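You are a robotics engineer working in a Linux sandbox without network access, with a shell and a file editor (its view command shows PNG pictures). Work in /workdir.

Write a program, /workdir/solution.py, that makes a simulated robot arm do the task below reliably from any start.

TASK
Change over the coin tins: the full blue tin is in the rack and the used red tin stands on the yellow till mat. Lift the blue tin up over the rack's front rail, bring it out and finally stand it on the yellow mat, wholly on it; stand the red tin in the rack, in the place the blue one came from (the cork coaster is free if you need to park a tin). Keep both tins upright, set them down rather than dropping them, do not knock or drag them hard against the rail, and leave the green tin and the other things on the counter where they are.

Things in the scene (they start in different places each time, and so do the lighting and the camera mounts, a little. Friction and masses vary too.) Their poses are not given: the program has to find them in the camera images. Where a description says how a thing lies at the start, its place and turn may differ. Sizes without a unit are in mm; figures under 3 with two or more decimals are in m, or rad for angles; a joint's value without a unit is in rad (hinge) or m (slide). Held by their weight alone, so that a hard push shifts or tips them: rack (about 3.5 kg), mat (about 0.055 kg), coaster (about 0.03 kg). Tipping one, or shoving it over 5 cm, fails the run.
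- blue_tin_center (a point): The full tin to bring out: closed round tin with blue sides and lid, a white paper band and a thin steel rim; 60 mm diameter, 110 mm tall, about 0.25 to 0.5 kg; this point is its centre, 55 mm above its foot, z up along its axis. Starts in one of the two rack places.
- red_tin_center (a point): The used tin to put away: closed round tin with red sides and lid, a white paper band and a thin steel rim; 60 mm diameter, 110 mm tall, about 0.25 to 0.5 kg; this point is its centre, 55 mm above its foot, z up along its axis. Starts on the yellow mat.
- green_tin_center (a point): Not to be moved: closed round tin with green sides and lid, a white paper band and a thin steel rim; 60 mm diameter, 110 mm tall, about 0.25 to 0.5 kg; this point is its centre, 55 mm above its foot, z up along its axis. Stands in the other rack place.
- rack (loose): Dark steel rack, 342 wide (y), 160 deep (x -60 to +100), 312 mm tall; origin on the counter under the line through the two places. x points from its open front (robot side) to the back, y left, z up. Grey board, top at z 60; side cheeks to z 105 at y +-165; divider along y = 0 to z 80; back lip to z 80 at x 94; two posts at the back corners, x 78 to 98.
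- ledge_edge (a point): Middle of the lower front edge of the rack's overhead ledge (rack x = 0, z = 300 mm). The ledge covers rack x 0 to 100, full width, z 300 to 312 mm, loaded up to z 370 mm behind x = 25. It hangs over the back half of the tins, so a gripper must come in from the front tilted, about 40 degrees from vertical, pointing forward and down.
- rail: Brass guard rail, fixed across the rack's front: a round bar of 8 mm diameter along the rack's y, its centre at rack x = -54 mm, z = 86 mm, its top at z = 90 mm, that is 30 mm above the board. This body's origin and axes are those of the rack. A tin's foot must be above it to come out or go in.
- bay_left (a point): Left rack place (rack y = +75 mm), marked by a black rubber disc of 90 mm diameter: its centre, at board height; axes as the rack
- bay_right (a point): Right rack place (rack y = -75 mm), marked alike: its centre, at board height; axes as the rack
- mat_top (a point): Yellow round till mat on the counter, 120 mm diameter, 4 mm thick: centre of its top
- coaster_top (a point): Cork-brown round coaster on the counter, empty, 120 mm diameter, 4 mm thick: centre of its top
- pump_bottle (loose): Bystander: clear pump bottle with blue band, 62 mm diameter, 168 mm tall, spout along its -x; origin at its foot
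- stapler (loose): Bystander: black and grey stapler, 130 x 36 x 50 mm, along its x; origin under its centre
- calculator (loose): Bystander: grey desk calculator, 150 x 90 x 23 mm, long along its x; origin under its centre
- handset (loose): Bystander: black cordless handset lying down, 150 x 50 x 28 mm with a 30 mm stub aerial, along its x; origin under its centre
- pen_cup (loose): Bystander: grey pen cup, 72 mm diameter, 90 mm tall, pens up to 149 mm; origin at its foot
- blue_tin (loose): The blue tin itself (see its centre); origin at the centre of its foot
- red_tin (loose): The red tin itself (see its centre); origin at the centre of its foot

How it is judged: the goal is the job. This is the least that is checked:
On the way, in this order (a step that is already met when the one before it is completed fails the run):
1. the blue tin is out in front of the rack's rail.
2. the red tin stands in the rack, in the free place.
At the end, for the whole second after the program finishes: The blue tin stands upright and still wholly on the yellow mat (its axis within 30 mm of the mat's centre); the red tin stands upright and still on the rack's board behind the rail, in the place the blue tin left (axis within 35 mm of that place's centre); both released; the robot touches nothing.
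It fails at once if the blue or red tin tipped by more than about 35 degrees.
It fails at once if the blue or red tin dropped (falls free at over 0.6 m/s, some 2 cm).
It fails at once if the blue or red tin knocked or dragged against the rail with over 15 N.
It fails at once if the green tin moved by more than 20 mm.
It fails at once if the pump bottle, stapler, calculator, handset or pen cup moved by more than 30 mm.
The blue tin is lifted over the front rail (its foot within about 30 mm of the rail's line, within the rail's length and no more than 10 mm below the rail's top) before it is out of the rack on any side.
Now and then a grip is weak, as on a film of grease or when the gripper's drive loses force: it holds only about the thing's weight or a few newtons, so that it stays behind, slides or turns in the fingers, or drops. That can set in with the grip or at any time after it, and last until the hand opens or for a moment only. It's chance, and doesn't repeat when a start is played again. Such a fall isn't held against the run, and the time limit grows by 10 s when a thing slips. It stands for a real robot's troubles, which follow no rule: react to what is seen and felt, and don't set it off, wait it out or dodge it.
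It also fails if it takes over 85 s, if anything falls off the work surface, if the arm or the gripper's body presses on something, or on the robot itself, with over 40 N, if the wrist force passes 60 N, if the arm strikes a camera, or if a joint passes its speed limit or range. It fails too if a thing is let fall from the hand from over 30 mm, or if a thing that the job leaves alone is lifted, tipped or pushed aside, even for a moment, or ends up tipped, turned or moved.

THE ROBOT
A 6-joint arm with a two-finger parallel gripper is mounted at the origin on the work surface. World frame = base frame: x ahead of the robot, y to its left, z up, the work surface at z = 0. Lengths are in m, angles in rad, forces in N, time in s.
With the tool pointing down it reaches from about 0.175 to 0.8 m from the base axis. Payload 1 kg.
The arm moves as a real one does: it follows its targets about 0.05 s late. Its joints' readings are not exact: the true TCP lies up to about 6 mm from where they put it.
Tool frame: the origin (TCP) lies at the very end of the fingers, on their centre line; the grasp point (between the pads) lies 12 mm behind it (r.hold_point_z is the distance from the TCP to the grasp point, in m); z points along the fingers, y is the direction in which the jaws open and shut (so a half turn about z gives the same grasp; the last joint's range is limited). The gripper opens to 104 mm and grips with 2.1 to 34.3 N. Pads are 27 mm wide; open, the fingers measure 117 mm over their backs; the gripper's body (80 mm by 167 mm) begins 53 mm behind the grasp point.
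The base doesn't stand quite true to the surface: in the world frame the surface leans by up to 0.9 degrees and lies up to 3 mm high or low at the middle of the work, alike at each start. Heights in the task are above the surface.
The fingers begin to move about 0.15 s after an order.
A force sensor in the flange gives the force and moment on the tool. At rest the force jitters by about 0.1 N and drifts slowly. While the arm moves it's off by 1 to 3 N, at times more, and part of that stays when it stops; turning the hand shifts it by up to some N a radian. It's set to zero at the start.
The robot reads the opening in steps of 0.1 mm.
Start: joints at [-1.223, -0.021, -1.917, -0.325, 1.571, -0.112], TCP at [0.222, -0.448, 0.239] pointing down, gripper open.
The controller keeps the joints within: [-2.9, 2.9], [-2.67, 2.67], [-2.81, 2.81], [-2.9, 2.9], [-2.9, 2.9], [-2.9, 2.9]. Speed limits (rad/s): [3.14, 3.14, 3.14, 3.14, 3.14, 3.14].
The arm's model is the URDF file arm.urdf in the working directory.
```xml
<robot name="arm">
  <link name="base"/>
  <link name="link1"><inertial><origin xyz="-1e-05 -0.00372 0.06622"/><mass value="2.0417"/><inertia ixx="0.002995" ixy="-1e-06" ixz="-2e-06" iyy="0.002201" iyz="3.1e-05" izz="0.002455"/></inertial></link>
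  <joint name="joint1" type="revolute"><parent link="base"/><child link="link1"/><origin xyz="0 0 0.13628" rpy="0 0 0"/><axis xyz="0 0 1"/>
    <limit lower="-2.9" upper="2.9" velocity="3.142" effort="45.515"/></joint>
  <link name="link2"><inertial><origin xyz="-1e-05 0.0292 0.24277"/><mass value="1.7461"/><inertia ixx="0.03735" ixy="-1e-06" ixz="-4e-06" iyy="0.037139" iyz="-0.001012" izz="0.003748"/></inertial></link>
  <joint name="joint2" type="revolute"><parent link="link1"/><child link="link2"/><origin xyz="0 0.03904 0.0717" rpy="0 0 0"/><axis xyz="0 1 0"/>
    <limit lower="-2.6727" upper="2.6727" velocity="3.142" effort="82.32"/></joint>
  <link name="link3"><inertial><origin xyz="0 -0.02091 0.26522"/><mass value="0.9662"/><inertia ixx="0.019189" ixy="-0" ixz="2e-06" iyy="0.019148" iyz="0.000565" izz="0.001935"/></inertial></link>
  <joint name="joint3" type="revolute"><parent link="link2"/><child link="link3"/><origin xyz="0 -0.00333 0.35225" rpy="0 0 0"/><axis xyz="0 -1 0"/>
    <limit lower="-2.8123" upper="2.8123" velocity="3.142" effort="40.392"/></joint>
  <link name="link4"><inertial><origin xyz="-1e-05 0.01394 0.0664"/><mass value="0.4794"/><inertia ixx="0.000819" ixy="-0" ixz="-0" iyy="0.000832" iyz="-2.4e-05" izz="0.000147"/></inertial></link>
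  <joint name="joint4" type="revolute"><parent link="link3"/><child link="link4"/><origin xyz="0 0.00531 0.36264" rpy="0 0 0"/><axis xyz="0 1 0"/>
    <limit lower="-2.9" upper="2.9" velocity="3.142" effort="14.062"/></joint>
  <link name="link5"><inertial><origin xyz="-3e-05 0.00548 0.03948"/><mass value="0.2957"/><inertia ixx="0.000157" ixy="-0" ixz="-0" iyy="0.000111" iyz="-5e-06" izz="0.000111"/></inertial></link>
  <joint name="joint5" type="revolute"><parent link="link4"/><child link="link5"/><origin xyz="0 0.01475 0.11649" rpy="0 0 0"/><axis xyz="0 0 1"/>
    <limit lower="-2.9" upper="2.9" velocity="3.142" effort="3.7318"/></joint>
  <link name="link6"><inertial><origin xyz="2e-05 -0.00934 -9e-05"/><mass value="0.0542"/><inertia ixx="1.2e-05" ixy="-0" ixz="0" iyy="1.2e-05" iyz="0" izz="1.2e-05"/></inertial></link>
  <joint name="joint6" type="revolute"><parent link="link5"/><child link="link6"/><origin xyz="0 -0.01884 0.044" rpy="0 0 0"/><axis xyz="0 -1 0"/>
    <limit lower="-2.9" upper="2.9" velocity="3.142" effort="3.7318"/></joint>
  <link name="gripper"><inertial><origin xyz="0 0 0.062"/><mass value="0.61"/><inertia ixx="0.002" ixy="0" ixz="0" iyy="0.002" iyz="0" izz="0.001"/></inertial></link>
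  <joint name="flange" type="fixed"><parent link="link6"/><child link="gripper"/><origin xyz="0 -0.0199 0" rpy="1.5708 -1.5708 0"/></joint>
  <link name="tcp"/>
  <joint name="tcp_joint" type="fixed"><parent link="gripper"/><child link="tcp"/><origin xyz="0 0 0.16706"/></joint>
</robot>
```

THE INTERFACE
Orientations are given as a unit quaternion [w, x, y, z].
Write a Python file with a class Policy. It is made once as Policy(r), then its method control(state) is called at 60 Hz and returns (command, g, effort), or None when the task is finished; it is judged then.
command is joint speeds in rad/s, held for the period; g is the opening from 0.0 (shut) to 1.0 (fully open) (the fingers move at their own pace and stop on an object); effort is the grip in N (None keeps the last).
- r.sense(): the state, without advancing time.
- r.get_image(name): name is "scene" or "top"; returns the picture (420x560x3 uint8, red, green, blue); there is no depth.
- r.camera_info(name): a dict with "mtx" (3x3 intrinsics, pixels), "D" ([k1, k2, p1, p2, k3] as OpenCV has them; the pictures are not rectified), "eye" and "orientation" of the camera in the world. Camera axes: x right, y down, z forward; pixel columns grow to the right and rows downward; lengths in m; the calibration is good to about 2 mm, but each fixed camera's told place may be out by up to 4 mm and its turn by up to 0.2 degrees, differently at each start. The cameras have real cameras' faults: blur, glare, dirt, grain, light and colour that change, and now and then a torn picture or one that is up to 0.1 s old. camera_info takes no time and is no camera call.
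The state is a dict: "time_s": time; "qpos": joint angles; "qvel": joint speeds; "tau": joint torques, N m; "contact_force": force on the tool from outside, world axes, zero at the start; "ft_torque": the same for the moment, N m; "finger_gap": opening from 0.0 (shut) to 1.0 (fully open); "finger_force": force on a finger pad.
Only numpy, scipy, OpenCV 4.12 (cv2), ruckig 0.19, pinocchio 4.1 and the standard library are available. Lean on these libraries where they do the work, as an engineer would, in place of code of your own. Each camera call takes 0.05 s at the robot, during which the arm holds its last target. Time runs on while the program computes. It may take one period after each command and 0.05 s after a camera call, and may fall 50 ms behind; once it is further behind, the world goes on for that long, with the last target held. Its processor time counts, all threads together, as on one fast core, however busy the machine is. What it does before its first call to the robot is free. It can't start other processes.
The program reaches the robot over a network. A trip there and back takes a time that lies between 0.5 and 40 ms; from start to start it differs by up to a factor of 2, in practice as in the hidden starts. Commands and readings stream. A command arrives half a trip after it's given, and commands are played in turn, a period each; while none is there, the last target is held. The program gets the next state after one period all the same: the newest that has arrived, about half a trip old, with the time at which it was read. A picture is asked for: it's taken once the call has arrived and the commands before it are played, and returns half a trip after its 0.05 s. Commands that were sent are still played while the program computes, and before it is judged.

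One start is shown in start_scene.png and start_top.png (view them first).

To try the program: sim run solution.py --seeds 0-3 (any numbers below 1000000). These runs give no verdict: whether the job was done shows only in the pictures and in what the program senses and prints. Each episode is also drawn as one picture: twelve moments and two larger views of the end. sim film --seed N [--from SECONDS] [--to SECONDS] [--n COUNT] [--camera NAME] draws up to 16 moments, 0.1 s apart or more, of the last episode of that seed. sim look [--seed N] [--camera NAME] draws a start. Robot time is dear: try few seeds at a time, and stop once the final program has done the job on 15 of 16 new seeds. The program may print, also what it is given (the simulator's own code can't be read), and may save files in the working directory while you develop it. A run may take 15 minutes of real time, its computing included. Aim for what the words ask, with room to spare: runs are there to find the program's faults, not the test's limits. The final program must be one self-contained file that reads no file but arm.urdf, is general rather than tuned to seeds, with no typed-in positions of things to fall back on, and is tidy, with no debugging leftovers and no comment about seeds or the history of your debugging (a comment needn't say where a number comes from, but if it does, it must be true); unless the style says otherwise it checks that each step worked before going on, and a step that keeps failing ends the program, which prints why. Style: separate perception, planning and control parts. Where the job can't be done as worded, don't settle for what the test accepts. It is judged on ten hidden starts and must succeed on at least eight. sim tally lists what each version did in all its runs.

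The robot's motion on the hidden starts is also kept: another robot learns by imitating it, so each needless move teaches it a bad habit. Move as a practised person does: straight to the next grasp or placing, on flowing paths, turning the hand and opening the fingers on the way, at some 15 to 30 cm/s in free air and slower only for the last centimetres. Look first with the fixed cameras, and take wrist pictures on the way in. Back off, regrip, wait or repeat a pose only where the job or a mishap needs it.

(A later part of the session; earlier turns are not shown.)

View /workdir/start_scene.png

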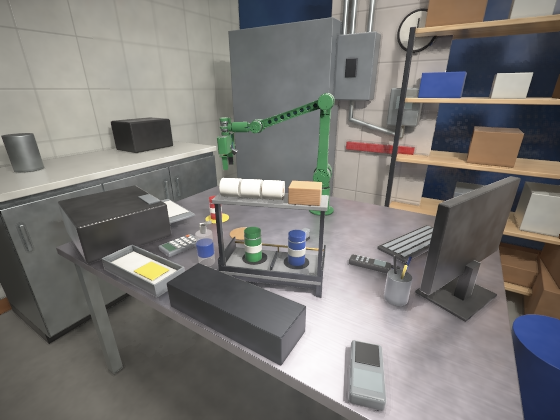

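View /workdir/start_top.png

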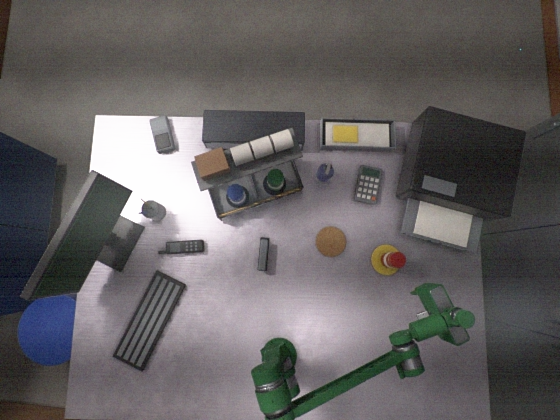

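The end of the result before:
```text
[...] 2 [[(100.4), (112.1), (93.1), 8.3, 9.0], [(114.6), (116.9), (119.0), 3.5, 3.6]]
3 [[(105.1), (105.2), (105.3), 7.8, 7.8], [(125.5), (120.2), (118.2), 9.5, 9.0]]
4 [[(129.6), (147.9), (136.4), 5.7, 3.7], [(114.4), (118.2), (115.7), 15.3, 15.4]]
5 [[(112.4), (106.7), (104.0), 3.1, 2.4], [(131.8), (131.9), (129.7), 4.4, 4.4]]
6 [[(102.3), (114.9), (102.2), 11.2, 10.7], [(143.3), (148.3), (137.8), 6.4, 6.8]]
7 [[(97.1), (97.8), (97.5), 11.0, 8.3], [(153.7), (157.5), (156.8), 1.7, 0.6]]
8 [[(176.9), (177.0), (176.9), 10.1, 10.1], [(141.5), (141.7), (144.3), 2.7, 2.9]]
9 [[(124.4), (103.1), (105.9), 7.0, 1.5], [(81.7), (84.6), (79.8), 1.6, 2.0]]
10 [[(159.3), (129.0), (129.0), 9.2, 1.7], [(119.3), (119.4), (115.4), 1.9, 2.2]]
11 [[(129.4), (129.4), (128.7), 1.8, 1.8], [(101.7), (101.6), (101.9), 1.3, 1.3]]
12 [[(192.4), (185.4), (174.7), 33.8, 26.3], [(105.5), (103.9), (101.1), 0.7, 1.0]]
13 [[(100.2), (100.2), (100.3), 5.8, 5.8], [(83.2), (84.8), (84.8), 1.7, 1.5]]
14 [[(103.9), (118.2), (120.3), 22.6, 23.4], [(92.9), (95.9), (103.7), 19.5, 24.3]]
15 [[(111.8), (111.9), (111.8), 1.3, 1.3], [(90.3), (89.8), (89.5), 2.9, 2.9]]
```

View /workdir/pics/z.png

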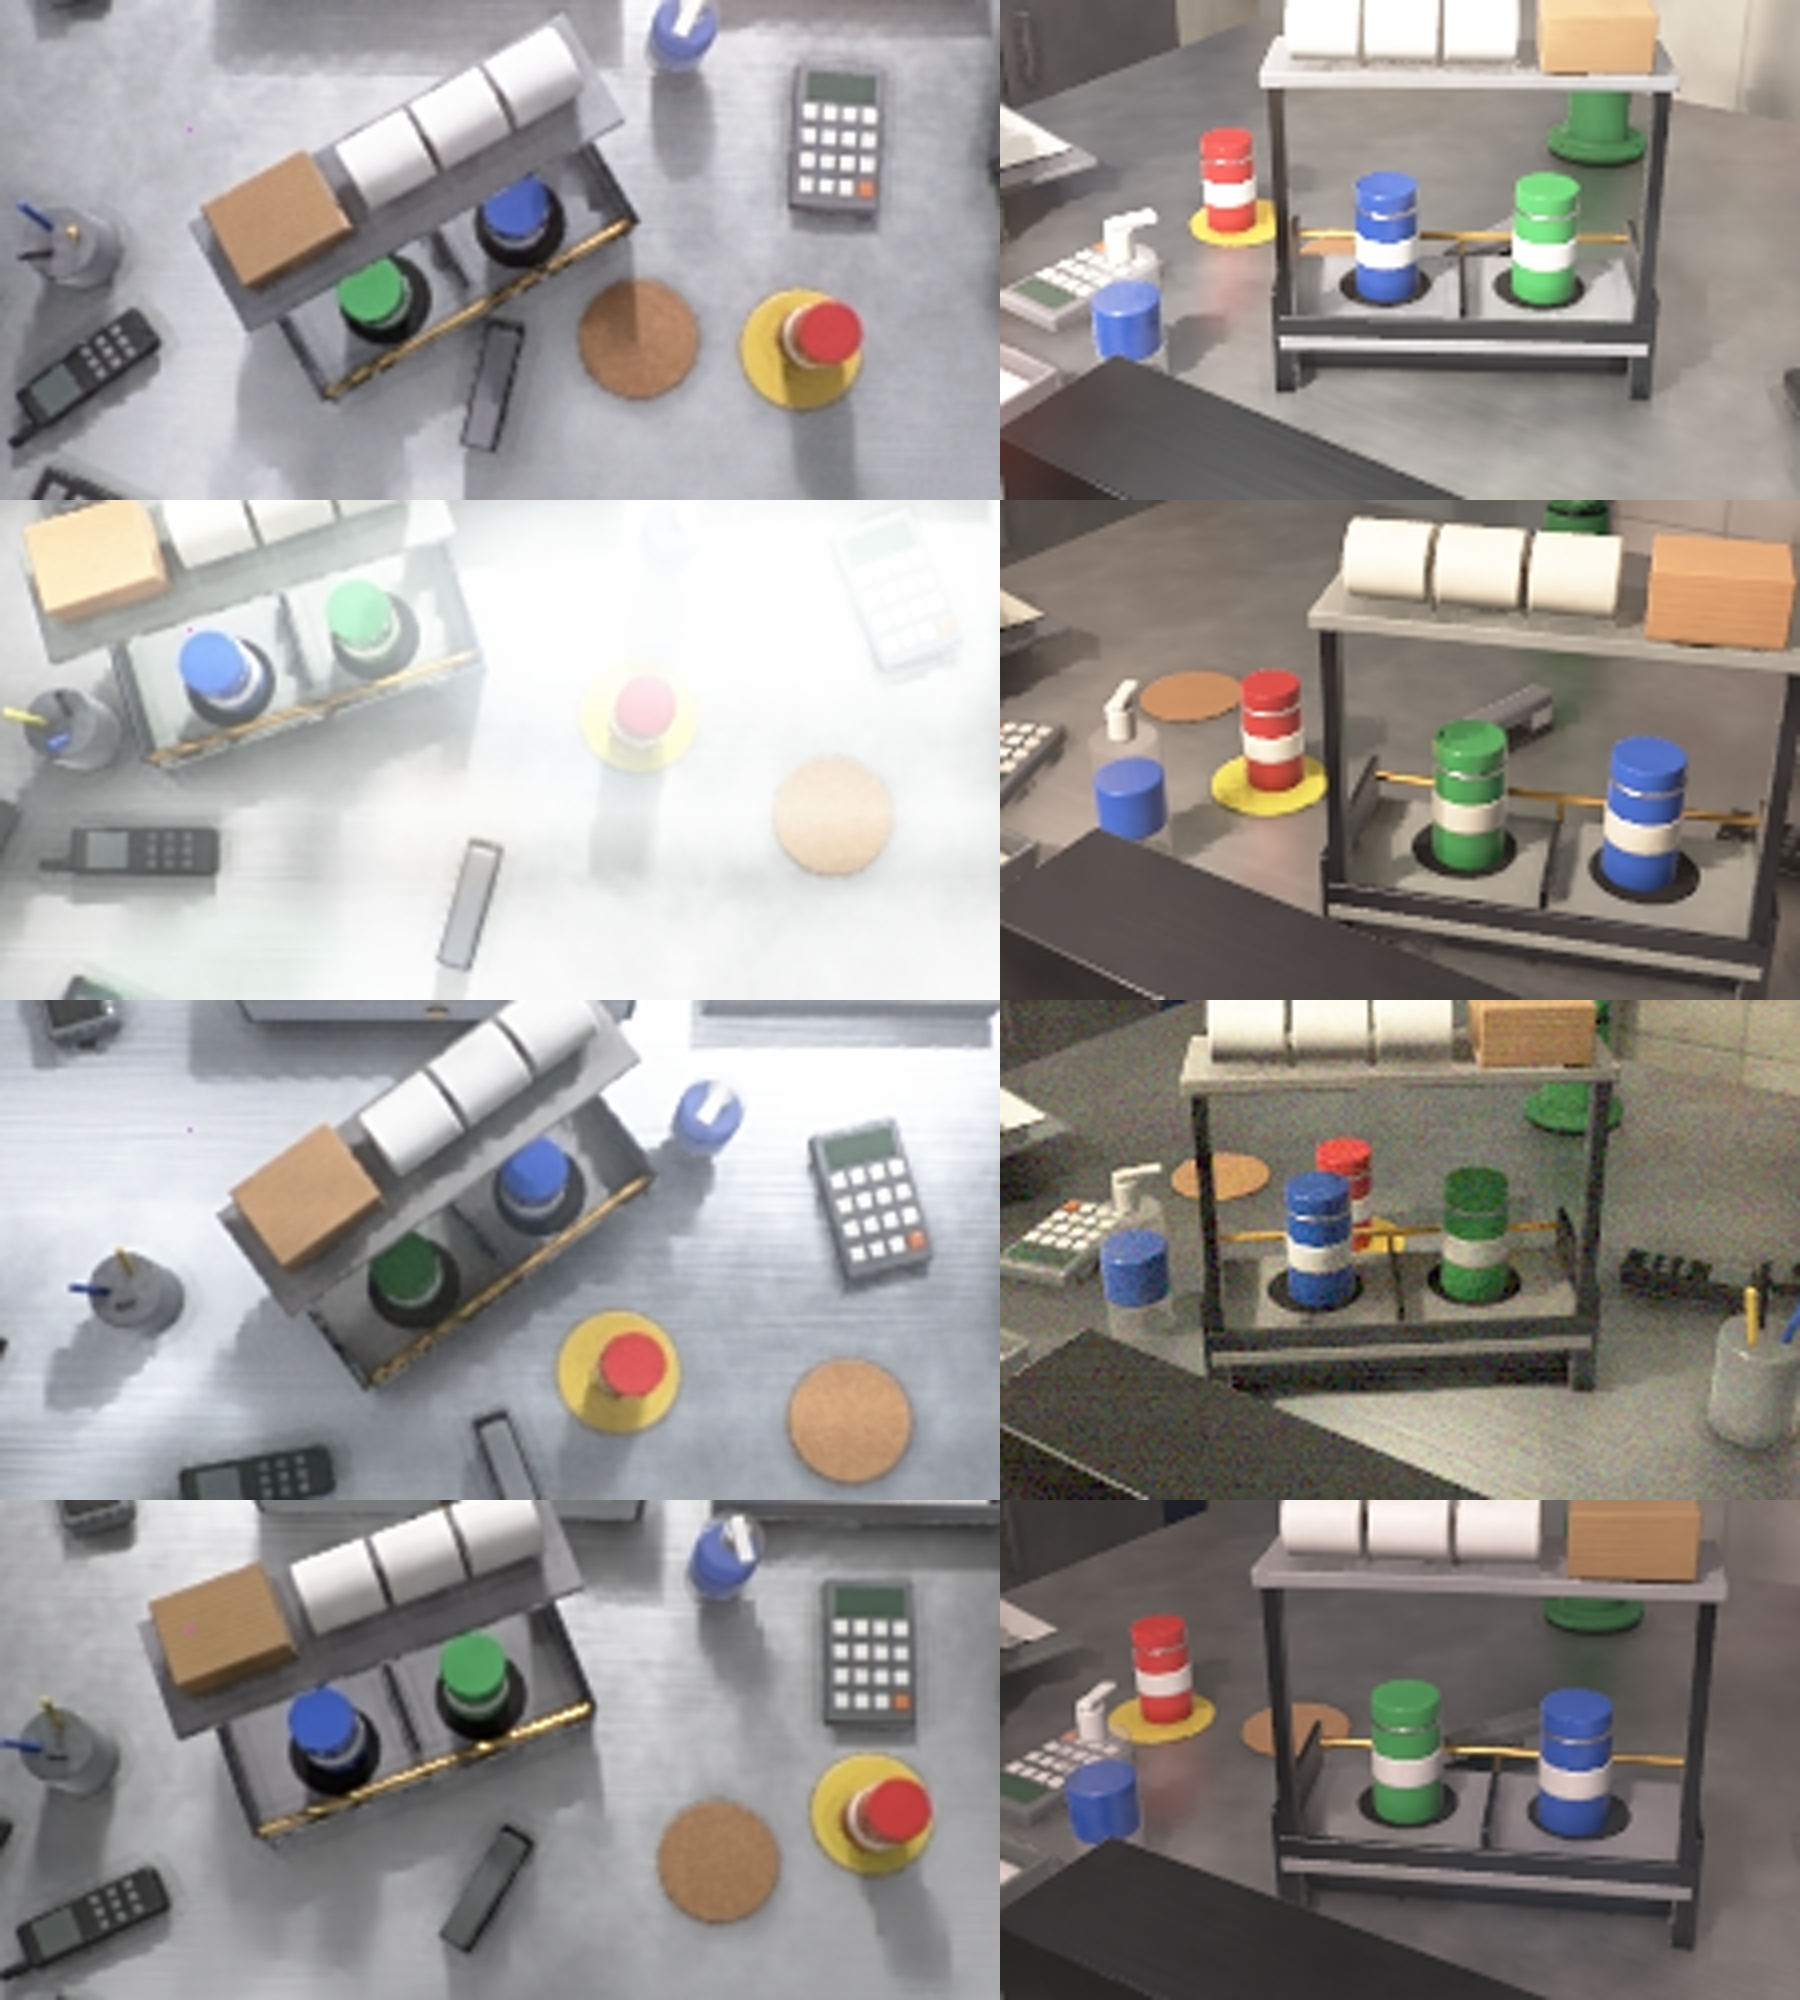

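```bash
cd /workdir; mkdir -p src; cat > src/a_head.py <<'E'
"""Change over the coin tins: red to the coaster, blue from the rack to the mat, red into the rack.

Perception  fits the known outlines of the things to hue maps of the two fixed cameras.
Planning    picks hand headings and rounded, timed paths that keep clear of the other things.
Control     follows the paths, watches grip and wrist force, and checks every step.
"""
from collections import deque
from dataclasses import dataclass
from itertools import product

import cv2
import numpy as np
import pinocchio as pin
from scipy.ndimage import uniform_filter1d
from scipy.spatial.transform import Rotation

cv2.setNumThreads(1)

DT = 1 / 60
UP = np.array([0.0, 0.0, 1.0])

# Sizes of the things, in m.
TIN_R, TIN_H = 0.030, 0.110
TIN_PAINT = ((0.0, 0.034), (0.066, TIN_H))  # coloured stretches below and above the paper band
PAD_R, PAD_H = 0.060, 0.004                 # mat and coaster
BOTTLE_R, BOTTLE_H = 0.031, 0.168
BOTTLE_BAND = (0.030, 0.080)
CLUTTER_H = 0.050                           # tallest of the flat bystanders
BOARD_H, BAY_Y = 0.060, 0.075
RACK_FRONT, RACK_BACK, RACK_HALF = -0.060, 0.100, 0.171
RAIL_X, RAIL_Z, RAIL_TOP = -0.054, 0.086, 0.090
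CHEEK_H, LEDGE_Z, LOAD_TOP = 0.105, 0.300, 0.370
REACH = (0.175, 0.80)
JAW_SPAN = 0.104


class StepFailed(Exception):
    """A step cannot be completed; the message says why."""


def unit(angle):
    return np.array([np.cos(angle), np.sin(angle), 0.0])


def flat_dist(a, b):
    return float(np.hypot(a[0] - b[0], a[1] - b[1]))


def at_height(point, z):
    return np.array([point[0], point[1], z])


@dataclass
class Rack:
    origin: np.ndarray
    yaw: float

    @property
    def axes(self):
        return np.array([unit(self.yaw), unit(self.yaw + np.pi / 2), UP])

    def to_world(self, points):
        return self.origin + np.asarray(points) @ self.axes

    def to_local(self, points):
        return (np.asarray(points) - self.origin) @ self.axes.T

    def holds(self, point):
        x, y, _ = self.to_local(point)
        return RAIL_X < x < RACK_BACK and abs(y) < RACK_HALF


@dataclass
class Scene:
    """Where things are; each point is the middle of a foot or of a surface to stand on."""
    rack: Rack
    bay: np.ndarray
    mat: np.ndarray
    coaster: np.ndarray
    tins: dict
    bottle: np.ndarray | None


E
cat > src/b_perc.py <<'E'
# ---------------------------------------------------------------------------------- perception

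# Hue and half-width of each colour, in degrees.
HUES = {"red": (-2, 24), "yellow": (54, 28), "cork": (30, 34), "brass": (38, 40),
        "green": (132, 45), "blue": (225, 40)}
MIN_COVER = 0.55  # share of an outline that has to show as an edge


@dataclass
class Match:
    """An outline found in one picture."""
    foot: np.ndarray    # the thing's foot, at the assumed height
    ray: np.ndarray     # line of sight, along which the picture says nothing
    cover: float
    contrast: float

    @property
    def score(self):
        return self.cover ** 3 * self.contrast ** 0.5


def sample(image, pixels):
    """Bilinear samples of an image at a (rows, columns, 2) array of pixel positions."""
    return cv2.remap(image, pixels.astype(np.float32), None, cv2.INTER_LINEAR)


class View:
    """A colour-balanced picture from one camera, with the camera's geometry."""

    def __init__(self, info, frames):
        self.mtx, self.dist = np.asarray(info["mtx"]), np.asarray(info["D"])
        self.eye = np.asarray(info["eye"])
        self.rot = Rotation.from_quat(np.roll(info["orientation"], -1)).as_matrix()
        self.chroma = self._chroma(self._merge(frames))
        self._maps = {}

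    @staticmethod
    def _merge(frames):
        """One frame as it is, or the median of three brought to the same exposure."""
        if len(frames) == 1:
            return frames[0].astype(np.float32)
        levels = np.array([f[::4, ::4].mean() + 1 for f in frames], np.float32)
        a, b, c = (f * gain for f, gain in zip(frames, np.median(levels) / levels))
        return np.maximum(np.minimum(a, b), np.minimum(np.maximum(a, b), c))

    @staticmethod
    def _chroma(image):
        """The two opponent-colour channels, without the light's tint."""
        some = image[::6, ::6].reshape(-1, 3) + 1
        usable = (some.min(1) > 30) & (some.max(1) < 240)
        if usable.any():
            tint = np.median(some[usable] / some[usable].mean(1, keepdims=True), axis=0)
            image = np.minimum(image / tint, 255 / tint.max())
        r, g, b = cv2.split(cv2.GaussianBlur(image, (0, 0), 0.7))
        channels = []
        for channel in (r - (g + b) / 2, (g - b) * 0.866):
            small = cv2.resize(channel, None, fx=0.25, fy=0.25, interpolation=cv2.INTER_AREA)
            cast = cv2.medianBlur(np.clip(small + 128.5, 0, 255).astype(np.uint8), 25)
            channels.append(channel - cv2.resize(cast.astype(np.float32) - 128, channel.shape[::-1]))
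        return channels

    def colour_map(self, colour):
        """How strongly each pixel shows the colour."""
        if colour not in self._maps:
            hue, width = np.radians(HUES[colour]).astype(np.float32)
            a, b = self.chroma
            along, across = a * np.cos(hue) + b * np.sin(hue), b * np.cos(hue) - a * np.sin(hue)
            self._maps[colour] = np.maximum(
                np.minimum(along, 2 * (along - np.abs(across) / np.tan(width))), 0)
        return self._maps[colour]

    def project(self, points):
        local = (np.asarray(points) - self.eye) @ self.rot
        pixels, _ = cv2.projectPoints(local.reshape(-1, 3), np.zeros(3), np.zeros(3), self.mtx, self.dist)
        return pixels.reshape(local.shape[:-1] + (2,))

    def ray(self, pixel):
        x, y = cv2.undistortPoints(np.array([[pixel]], float), self.mtx, self.dist).ravel()
        ray = self.rot @ [x, y, 1.0]
        return ray / np.linalg.norm(ray)

    def on_plane(self, pixel, z):
        ray = self.ray(pixel)
        return self.eye + ray * (z - self.eye[2]) / ray[2]

    def _outline(self, foot, radius, span, count=48):
        """Evenly spaced pixels and outward normals on an upright cylinder's silhouette."""
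        angles = np.linspace(0, 2 * np.pi, 40, endpoint=False)
        ring = foot + radius * np.c_[np.cos(angles), np.sin(angles), np.zeros(40)]
        pixels = self.project(np.vstack([ring + z * UP for z in span]))
        hull = cv2.convexHull(pixels.astype(np.float32))[:, 0]
        hull = np.vstack([hull, hull[:1]])
        length = np.r_[0, np.cumsum(np.linalg.norm(np.diff(hull, axis=0), axis=1))]
        marks = np.linspace(0, length[-1], count, endpoint=False)
        points = np.c_[np.interp(marks, length, hull[:, 0]), np.interp(marks, length, hull[:, 1])]
        normals = (np.roll(points, -1, 0) - np.roll(points, 1, 0))[:, ::-1] * [1, -1]
        return points, normals / np.linalg.norm(normals, axis=1, keepdims=True)

    def fit(self, colour, foot, radius, spans, window=6):
        """Slide a cylinder's outline, within `window` pixels, onto the edge of a coloured patch."""
        image = self.colour_map(colour)
        points, normals = map(np.vstack, zip(*(self._outline(foot, radius, s) for s in spans)))
        shift = np.zeros(2)
        for steps in (np.arange(-window, window + 1.0), np.linspace(-1, 1, 11)):
            shifts = shift + np.array(list(product(steps, steps)))
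            moved = points + shifts[:, None]
            inside = sample(image, moved - normals)
            edges = np.maximum(inside - sample(image, moved + normals), 0)
            best = np.argmax((edges ** 0.75).sum(1))
            shift = shifts[best]
        level = max(np.percentile(inside[best], 70), 6.0)
        height = np.mean(spans)
        pixel = self.project(foot + height * UP) + shift
        return Match(self.on_plane(pixel, foot[2] + height) - height * UP, self.ray(pixel),
                     float(np.mean(np.minimum(edges[best] / (0.3 * level), 1))), float(edges[best].mean()))

    def search(self, colour, z, radius, spans, count=10):
        """Cylinders of that colour and size standing at height z within reach, best first."""
        size = self.mtx[0, 0] * radius / (self.eye[2] - z)
        inner, outer = int(0.8 * size) * 2 + 1, int(1.6 * size) * 2 + 1
        image = self.colour_map(colour)
        blobs = cv2.blur(image, (inner, inner)) - cv2.blur(image, (outer, outer))
        matches = []
        for _ in range(4 * count):
            _, peak, _, pixel = cv2.minMaxLoc(blobs)
            if peak < 2 or len(matches) == count:
                break
            cv2.circle(blobs, pixel, int(2 * size), 0, -1)
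            foot = at_height(self.on_plane(pixel, z + np.mean(spans)), z)
            if foot[0] > 0 and REACH[0] < flat_dist(foot, (0, 0)) < REACH[1] + radius:
                matches.append(self.fit(colour, foot, radius, spans, window=int(0.7 * size)))
        return sorted((m for m in matches if m.cover > MIN_COVER), key=lambda m: -m.score)


def triangulate(matches):
    """The foot that best agrees with every line of sight and with the assumed height."""
    weight = np.outer(UP, UP)
    total = weight @ matches[0].foot
    for match in matches:
        across = np.eye(3) - np.outer(match.ray, match.ray)
        weight, total = weight + across, total + across @ match.foot
    return at_height(np.linalg.solve(weight, total), matches[0].foot[2])


class Perception:
    """Finds things in the latest pair of pictures."""

    def __init__(self, robot):
        self.robot = robot
        self.top = self.side = None

    def look(self, frames=1):
        shots = {name: [self.robot.get_image(name) for _ in range(frames)] for name in ("top", "scene")}
        self.top, self.side = (View(self.robot.camera_info(name), shots[name]) for name in shots)

    def survey(self):
        """The whole scene as it stands at the start."""
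        blues = self.top.search("blue", BOARD_H, TIN_R, TIN_PAINT[1:])
        rack, blue, green = self._rack_and_tins(blues)
        red, mat = self._red_on_mat()
        bay = rack.to_world([0, np.copysign(BAY_Y, rack.to_local(blue)[1]), BOARD_H])
        return Scene(rack, bay, mat, self._coaster(rack, mat),
                     {"blue": blue, "green": green, "red": red}, self._bottle(rack, blues))

    def _with_side_view(self, colour, match):
        """A tin's foot from the top view, improved by the side view where that shows the tin well."""
        side = self.side.fit(colour, match.foot, TIN_R, TIN_PAINT)
        return triangulate([match, side]) if side.cover > 0.7 else match.foot

    def _rack_and_tins(self, blues):
        """The rack is where a blue and a green tin stand two places apart behind a brass rail."""
        greens = self.top.search("green", BOARD_H, TIN_R, TIN_PAINT[1:], count=20)
        options = []
        for blue, green in product(blues, greens):
            if abs(flat_dist(blue.foot, green.foot) - 2 * BAY_Y) < 0.03:
                rack, contrast = self._fit_rail(blue.foot, green.foot)
                if contrast > 2:
                    options.append((contrast * blue.score * green.score, rack, blue, green))
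        if not options:
            raise StepFailed("the rack with the blue and the green tin is not to be seen")
        _, rack, blue, green = max(options, key=lambda option: option[0])
        blue_foot, green_foot = self._with_side_view("blue", blue), self._with_side_view("green", green)
        rack.origin += (blue_foot - blue.foot + green_foot - green.foot) / 2
        return rack, blue_foot, green_foot

    def _fit_rail(self, tin_a, tin_b):
        """The rack pose about two tins that best explains the rail, and the rail's contrast."""
        middle, across = at_height((tin_a + tin_b) / 2, 0), np.cross(tin_a - tin_b, UP)
        across *= np.sign(across @ middle)
        heading = np.arctan2(across[1], across[0])
        racks = [Rack(middle + shift * unit(heading), heading + turn)
                 for shift, turn in product(np.linspace(-0.015, 0.015, 21), np.linspace(-0.14, 0.14, 29))]
        rail = np.array([[RAIL_X, y, RAIL_Z] for y in np.linspace(-0.15, 0.15, 30)])
        pixels = self.top.project(np.array([rack.to_world(rail) for rack in racks]))
        aside = self.top.project(middle + 0.011 * unit(heading)) - self.top.project(middle)
        image = self.top.colour_map("brass")
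        ridge = sample(image, pixels) - (sample(image, pixels + aside) + sample(image, pixels - aside)) / 2
        contrast = np.sqrt(np.maximum(ridge, 0)).mean(1) ** 2
        return racks[np.argmax(contrast)], contrast.max()

    def _red_on_mat(self):
        for red in self.top.search("red", PAD_H, TIN_R, TIN_PAINT[1:]):
            mat = self.top.fit("yellow", red.foot, PAD_R, [(0, 0)], window=9)
            if mat.cover > MIN_COVER:
                foot = self._with_side_view("red", red)
                return foot, mat.foot + foot - red.foot
        raise StepFailed("the red tin on the yellow mat is not to be seen")

    def _coaster(self, rack, mat):
        for disc in self.top.search("cork", PAD_H, PAD_R, [(0, 0)]):
            on_ledge = rack.holds(self.top.on_plane(self.top.project(disc.foot), LOAD_TOP))
            if disc.cover > 0.7 and not on_ledge and flat_dist(disc.foot, mat) > 1.8 * PAD_R:
                return disc.foot
        raise StepFailed("the coaster is not to be seen")

    def _bottle(self, rack, blues):
        """The pump bottle, by its blue band, or None if glare hides it."""
        for blue in blues:
            if not rack.holds(blue.foot):
                pixel = self.top.project(blue.foot + np.mean(TIN_PAINT[1]) * UP)
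                return at_height(self.top.on_plane(pixel, np.mean(BOTTLE_BAND)), 0)
        return None


E
cat > tp.py <<'E'
import pickle,sys,time
exec(open('src/a_head.py').read()+open('src/b_perc.py').read())
np.set_printoptions(precision=1,suppress=True,linewidth=200)
class R:
    def __init__(s,d): s.d=d;s.i=0
    def get_image(s,n): s.i+=1; return s.d[n][s.i%3]
    def camera_info(s,n): return s.d[n+'_info']
T=[]
for i in range(int(sys.argv[1]),int(sys.argv[2])):
    d=pickle.load(open(f'data/s{i}.pkl','rb')); P=Perception(R(d)); t=time.time(); P.look(3); t1=time.time()
    im=cv2.resize(d['top'][0],None,fx=2,fy=2,interpolation=cv2.INTER_CUBIC)
    try:
        s=P.survey(); t2=time.time()
        o=''
        for c,f in s.tins.items():
            a=P.top.fit(c,f,TIN_R,TIN_PAINT[1:]); b=P.side.fit(c,f,TIN_R,TIN_PAINT)
            o+=f' {c[0]} {a.cover:.2f} {b.cover:.2f} {(b.foot-a.foot)[:2]*1e3}'
        print(i,f'{t1-t:.2f} {t2-t1:.2f}',s.rack.origin[:2]*1e3,round(np.degrees(s.rack.yaw)),s.rack.to_local(s.tins['blue'])[:2]*1e3,s.rack.to_local(s.tins['green'])[:2]*1e3,'mat',s.mat[:2]*1e3,(s.tins['red']-s.mat)[:2]*1e3,'co',s.coaster[:2]*1e3,'bot',None if s.bottle is None else s.bottle[:2]*1e3,'\n     ',o,[round(m.cover,2) for m in P.top.search("cork", PAD_H, PAD_R, [(0, 0)])],round(P.top.fit('yellow',s.mat,PAD_R,[(0,0)]).cover,2),round(P._fit_rail(s.tins['blue'],s.tins['green'])[1]))
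        pts=[P.top._outline(f,TIN_R,TIN_PAINT[1],20)[0] for f in s.tins.values()]+[P.top._outline(f,PAD_R,(0,0),24)[0] for f in (s.mat,s.coaster)]+[P.top.project(s.rack.to_world([[x,y,z] for y in np.linspace(-.171,.171,20)])) for x,z in((RAIL_X,RAIL_Z),(0,.3))]
        if s.bottle is not None: pts.append(P.top._outline(s.bottle,BOTTLE_R,BOTTLE_BAND,12)[0])
        for p in np.vstack(pts): cv2.circle(im,tuple(np.round(p*2+.5).astype(int)),1,(255,0,255),-1)
    except StepFailed as e: print(i,e)
    T.append(im[250:570,320:840])
cv2.imwrite('pics/p.png',np.vstack([np.hstack(T[k:k+4]) for k in range(0,len(T),4)])[...,::-1])
E
python tp.py 0 16
```

View /workdir/pics/p.png

```text
0 0.06 0.09 [556.6  76.3] 18 [-3.8 77.7] [  3.8 -77.7] mat [ 403.9 -415.5] [-11.1   3.6] co [ 447.5 -205.5] bot [ 687.8 -155.4] 
       b 1.00 0.80 [ 1.1 -2. ] g 1.00 0.80 [-0.  0.] r 0.96 0.78 [ 4.4 -1.6] [1.0, 1.0, 0.76] 0.8 29
1 0.02 0.07 [583.9 184.6] 39 [  2.5 -67.9] [ 6.5 67.7] mat [ 470.9 -312.9] [ 8.9 -7.5] co [ 552.5 -117.1] bot [ 729.6 -120.6] 
       b 1.00 0.76 [13.2 -0.4] g 1.00 0.76 [18.6 -0.2] r 0.64 0.73 [7.3 5.1] [1.0, 0.78, 0.71] 0.81 36
2 0.02 0.06 [605.8 214.9] 20 [11.  81.3] [  4.  -81.9] mat [ 348.1 -375. ] [-3.  12.5] co [ 469.7 -218.6] bot [ 704.5 -127.6] 
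       b 0.99 0.80 [-0.   1.7] g 1.00 0.78 [-1.5  1.8] r 0.76 0.80 [ 0.7 -0. ] [1.0, 1.0, 0.7, 0.59] 0.87 32
3 0.02 0.07 [532.5  63.9] 19 [ 1.3 79.9] [ 10.7 -79.1] mat [ 404.8 -368.2] [10.4  2.5] co [ 442.4 -112. ] bot [ 738.5 -141.9] 
       b 0.94 0.81 [4.3 2.2] g 0.72 0.81 [-5.4 -2.2] r 1.00 0.82 [-7.1 -8.4] [0.98, 1.0, 0.82, 0.61] 0.8 30
4 0.02 0.06 [606.5 169.5] 23 [  3.3 -76.6] [ 8.6 76.3] mat [ 465.5 -249.6] [-7.3  1.1] co [ 324.5 -310.5] bot [ 741.6 -175.5] 
       b 1.00 0.74 [ 1.5 -2.7] g 1.00 0.80 [ 5.1 -0.3] r 1.00 0.80 [ 0.5 -9.9] [1.0, 0.86, 0.75, 0.55] 0.88 31
5 0.02 0.06 [511.3  83.9] 31 [  5.7 -75.3] [ 3.3 75.5] mat [ 434.5 -266.7] [11.4 -8.2] co [ 443.3 -105.5] bot [ 745.3 -142.9] 
       b 0.78 0.80 [5.  5.7] g 0.85 0.79 [12.3  6.5] r 1.00 0.80 [3.3 8.3] [0.96, 1.0, 0.83] 0.8 32
6 0.02 0.07 [574.7 200. ] 26 [10.7 74.5] [ -1.7 -75.2] mat [553.  -63.9] [-10.5   3.1] co [ 473.5 -379.5] bot [ 682.4 -134.9] 
       b 1.00 0.80 [ 6.3 -1.5] g 1.00 0.80 [ 1.9 -3.2] r 0.64 0.52 [ 5.5 -3.5] [1.0, 1.0, 0.8, 0.65] 1.0 35
7 0.02 0.06 [537.1 166.6] 35 [-0.7 76.3] [  3.7 -76.2] mat [ 555.3 -171.9] [-3.5  9. ] co [ 444.6 -304.6] bot [ 688.9 -160.7] 
       b 1.00 0.80 [14.1  3.8] g 1.00 0.80 [9.5 4. ] r 0.88 0.77 [4.8 0.9] [1.0, 1.0, 0.8] 0.98 29
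8 the red tin on the yellow mat is not to be seen
9 0.02 0.06 [579.1 148.9] 23 [ 9.1 71.9] [  5.9 -72.2] mat [ 508.6 -312.1] [-10.5   4.2] co [ 457.6 -158.9] bot [ 752.1 -158.5] 
       b 1.00 0.80 [4.1 3.7] g 1.00 0.81 [3.2 4.2] r 1.00 0.82 [-1.2  2.3] [0.99, 1.0, 0.79] 0.83 35
10 0.02 0.07 [586.8 144.1] 21 [ 6.  79.2] [  6.  -79.2] mat [ 422.  -387.9] [-8.6  3.1] co [ 458.6 -201.4] bot [ 716.2 -171.1] 
       b 1.00 0.80 [9.5 2.9] g 1.00 0.80 [8.1 3.4] r 0.70 0.80 [1.4 6.8] [1.0, 1.0, 0.78] 0.84 41
11 0.01 0.06 [586.1 184. ] 21 [-1.5 76.1] [ 10.5 -75.4] mat [ 477.5 -333.7] [13.5  2.8] co [ 551.2 -170.6] bot [ 709.8 -149.3] 
       b 1.00 0.81 [13.3 -0.5] g 1.00 0.77 [9.4 0.5] r 0.78 0.72 [5.3 7. ] [1.0, 1.0, 0.79] 0.81 32
12 0.02 0.06 [616.2 250.8] 18 [-2.2 70.8] [  2.2 -70.8] mat [567.9 -85. ] [-4.1  0.9] co [ 462.4 -274.9] bot [229.4 404.3] 
       b 1.00 0.78 [11.7 -4.3] g 1.00 0.78 [10.3 -2.8] r 0.60 0.77 [ 2.7 -4.4] [1.0, 0.62] 0.66 19
13 0.03 0.06 [591.5 140.4] 24 [ 2.5 75.2] [ -5.5 -75. ] mat [ 473.8 -195.6] [-3.9  9. ] co [484.6 -11.1] bot [ 737.8 -103.6] 
       b 1.00 0.80 [-0.9 -1.2] g 1.00 0.79 [-3.5 -1. ] r 0.92 0.53 [-4.4 -4.7] [1.0, 1.0, 0.78, 0.56] 1.0 19
14 0.02 0.08 [575.6  83.8] 37 [  2.8 -72. ] [ 0.2 72. ] mat [450.  -57.6] [ 0.  -4.7] co [ 403.4 -284.1] bot [ 693.1 -140.2] 
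       b 0.93 0.79 [9.9 7.3] g 0.93 0.80 [13.5  5.9] r 1.00 0.48 [10.8  3.4] [1.0, 1.0, 0.78, 0.64, 0.6] 1.0 28
15 0.02 0.06 [628. 145.] 18 [10.7 72. ] [ -1.7 -72.6] mat [519.9 -75.4] [4.9 1.4] co [ 432.2 -257.1] bot [ 701.8 -145. ] 
       b 1.00 0.81 [11.2  6.8] g 1.00 0.64 [5.5 9.2] r 0.71 0.54 [11.6  7.3] [1.0, 1.0, 0.78] 0.9 28
```

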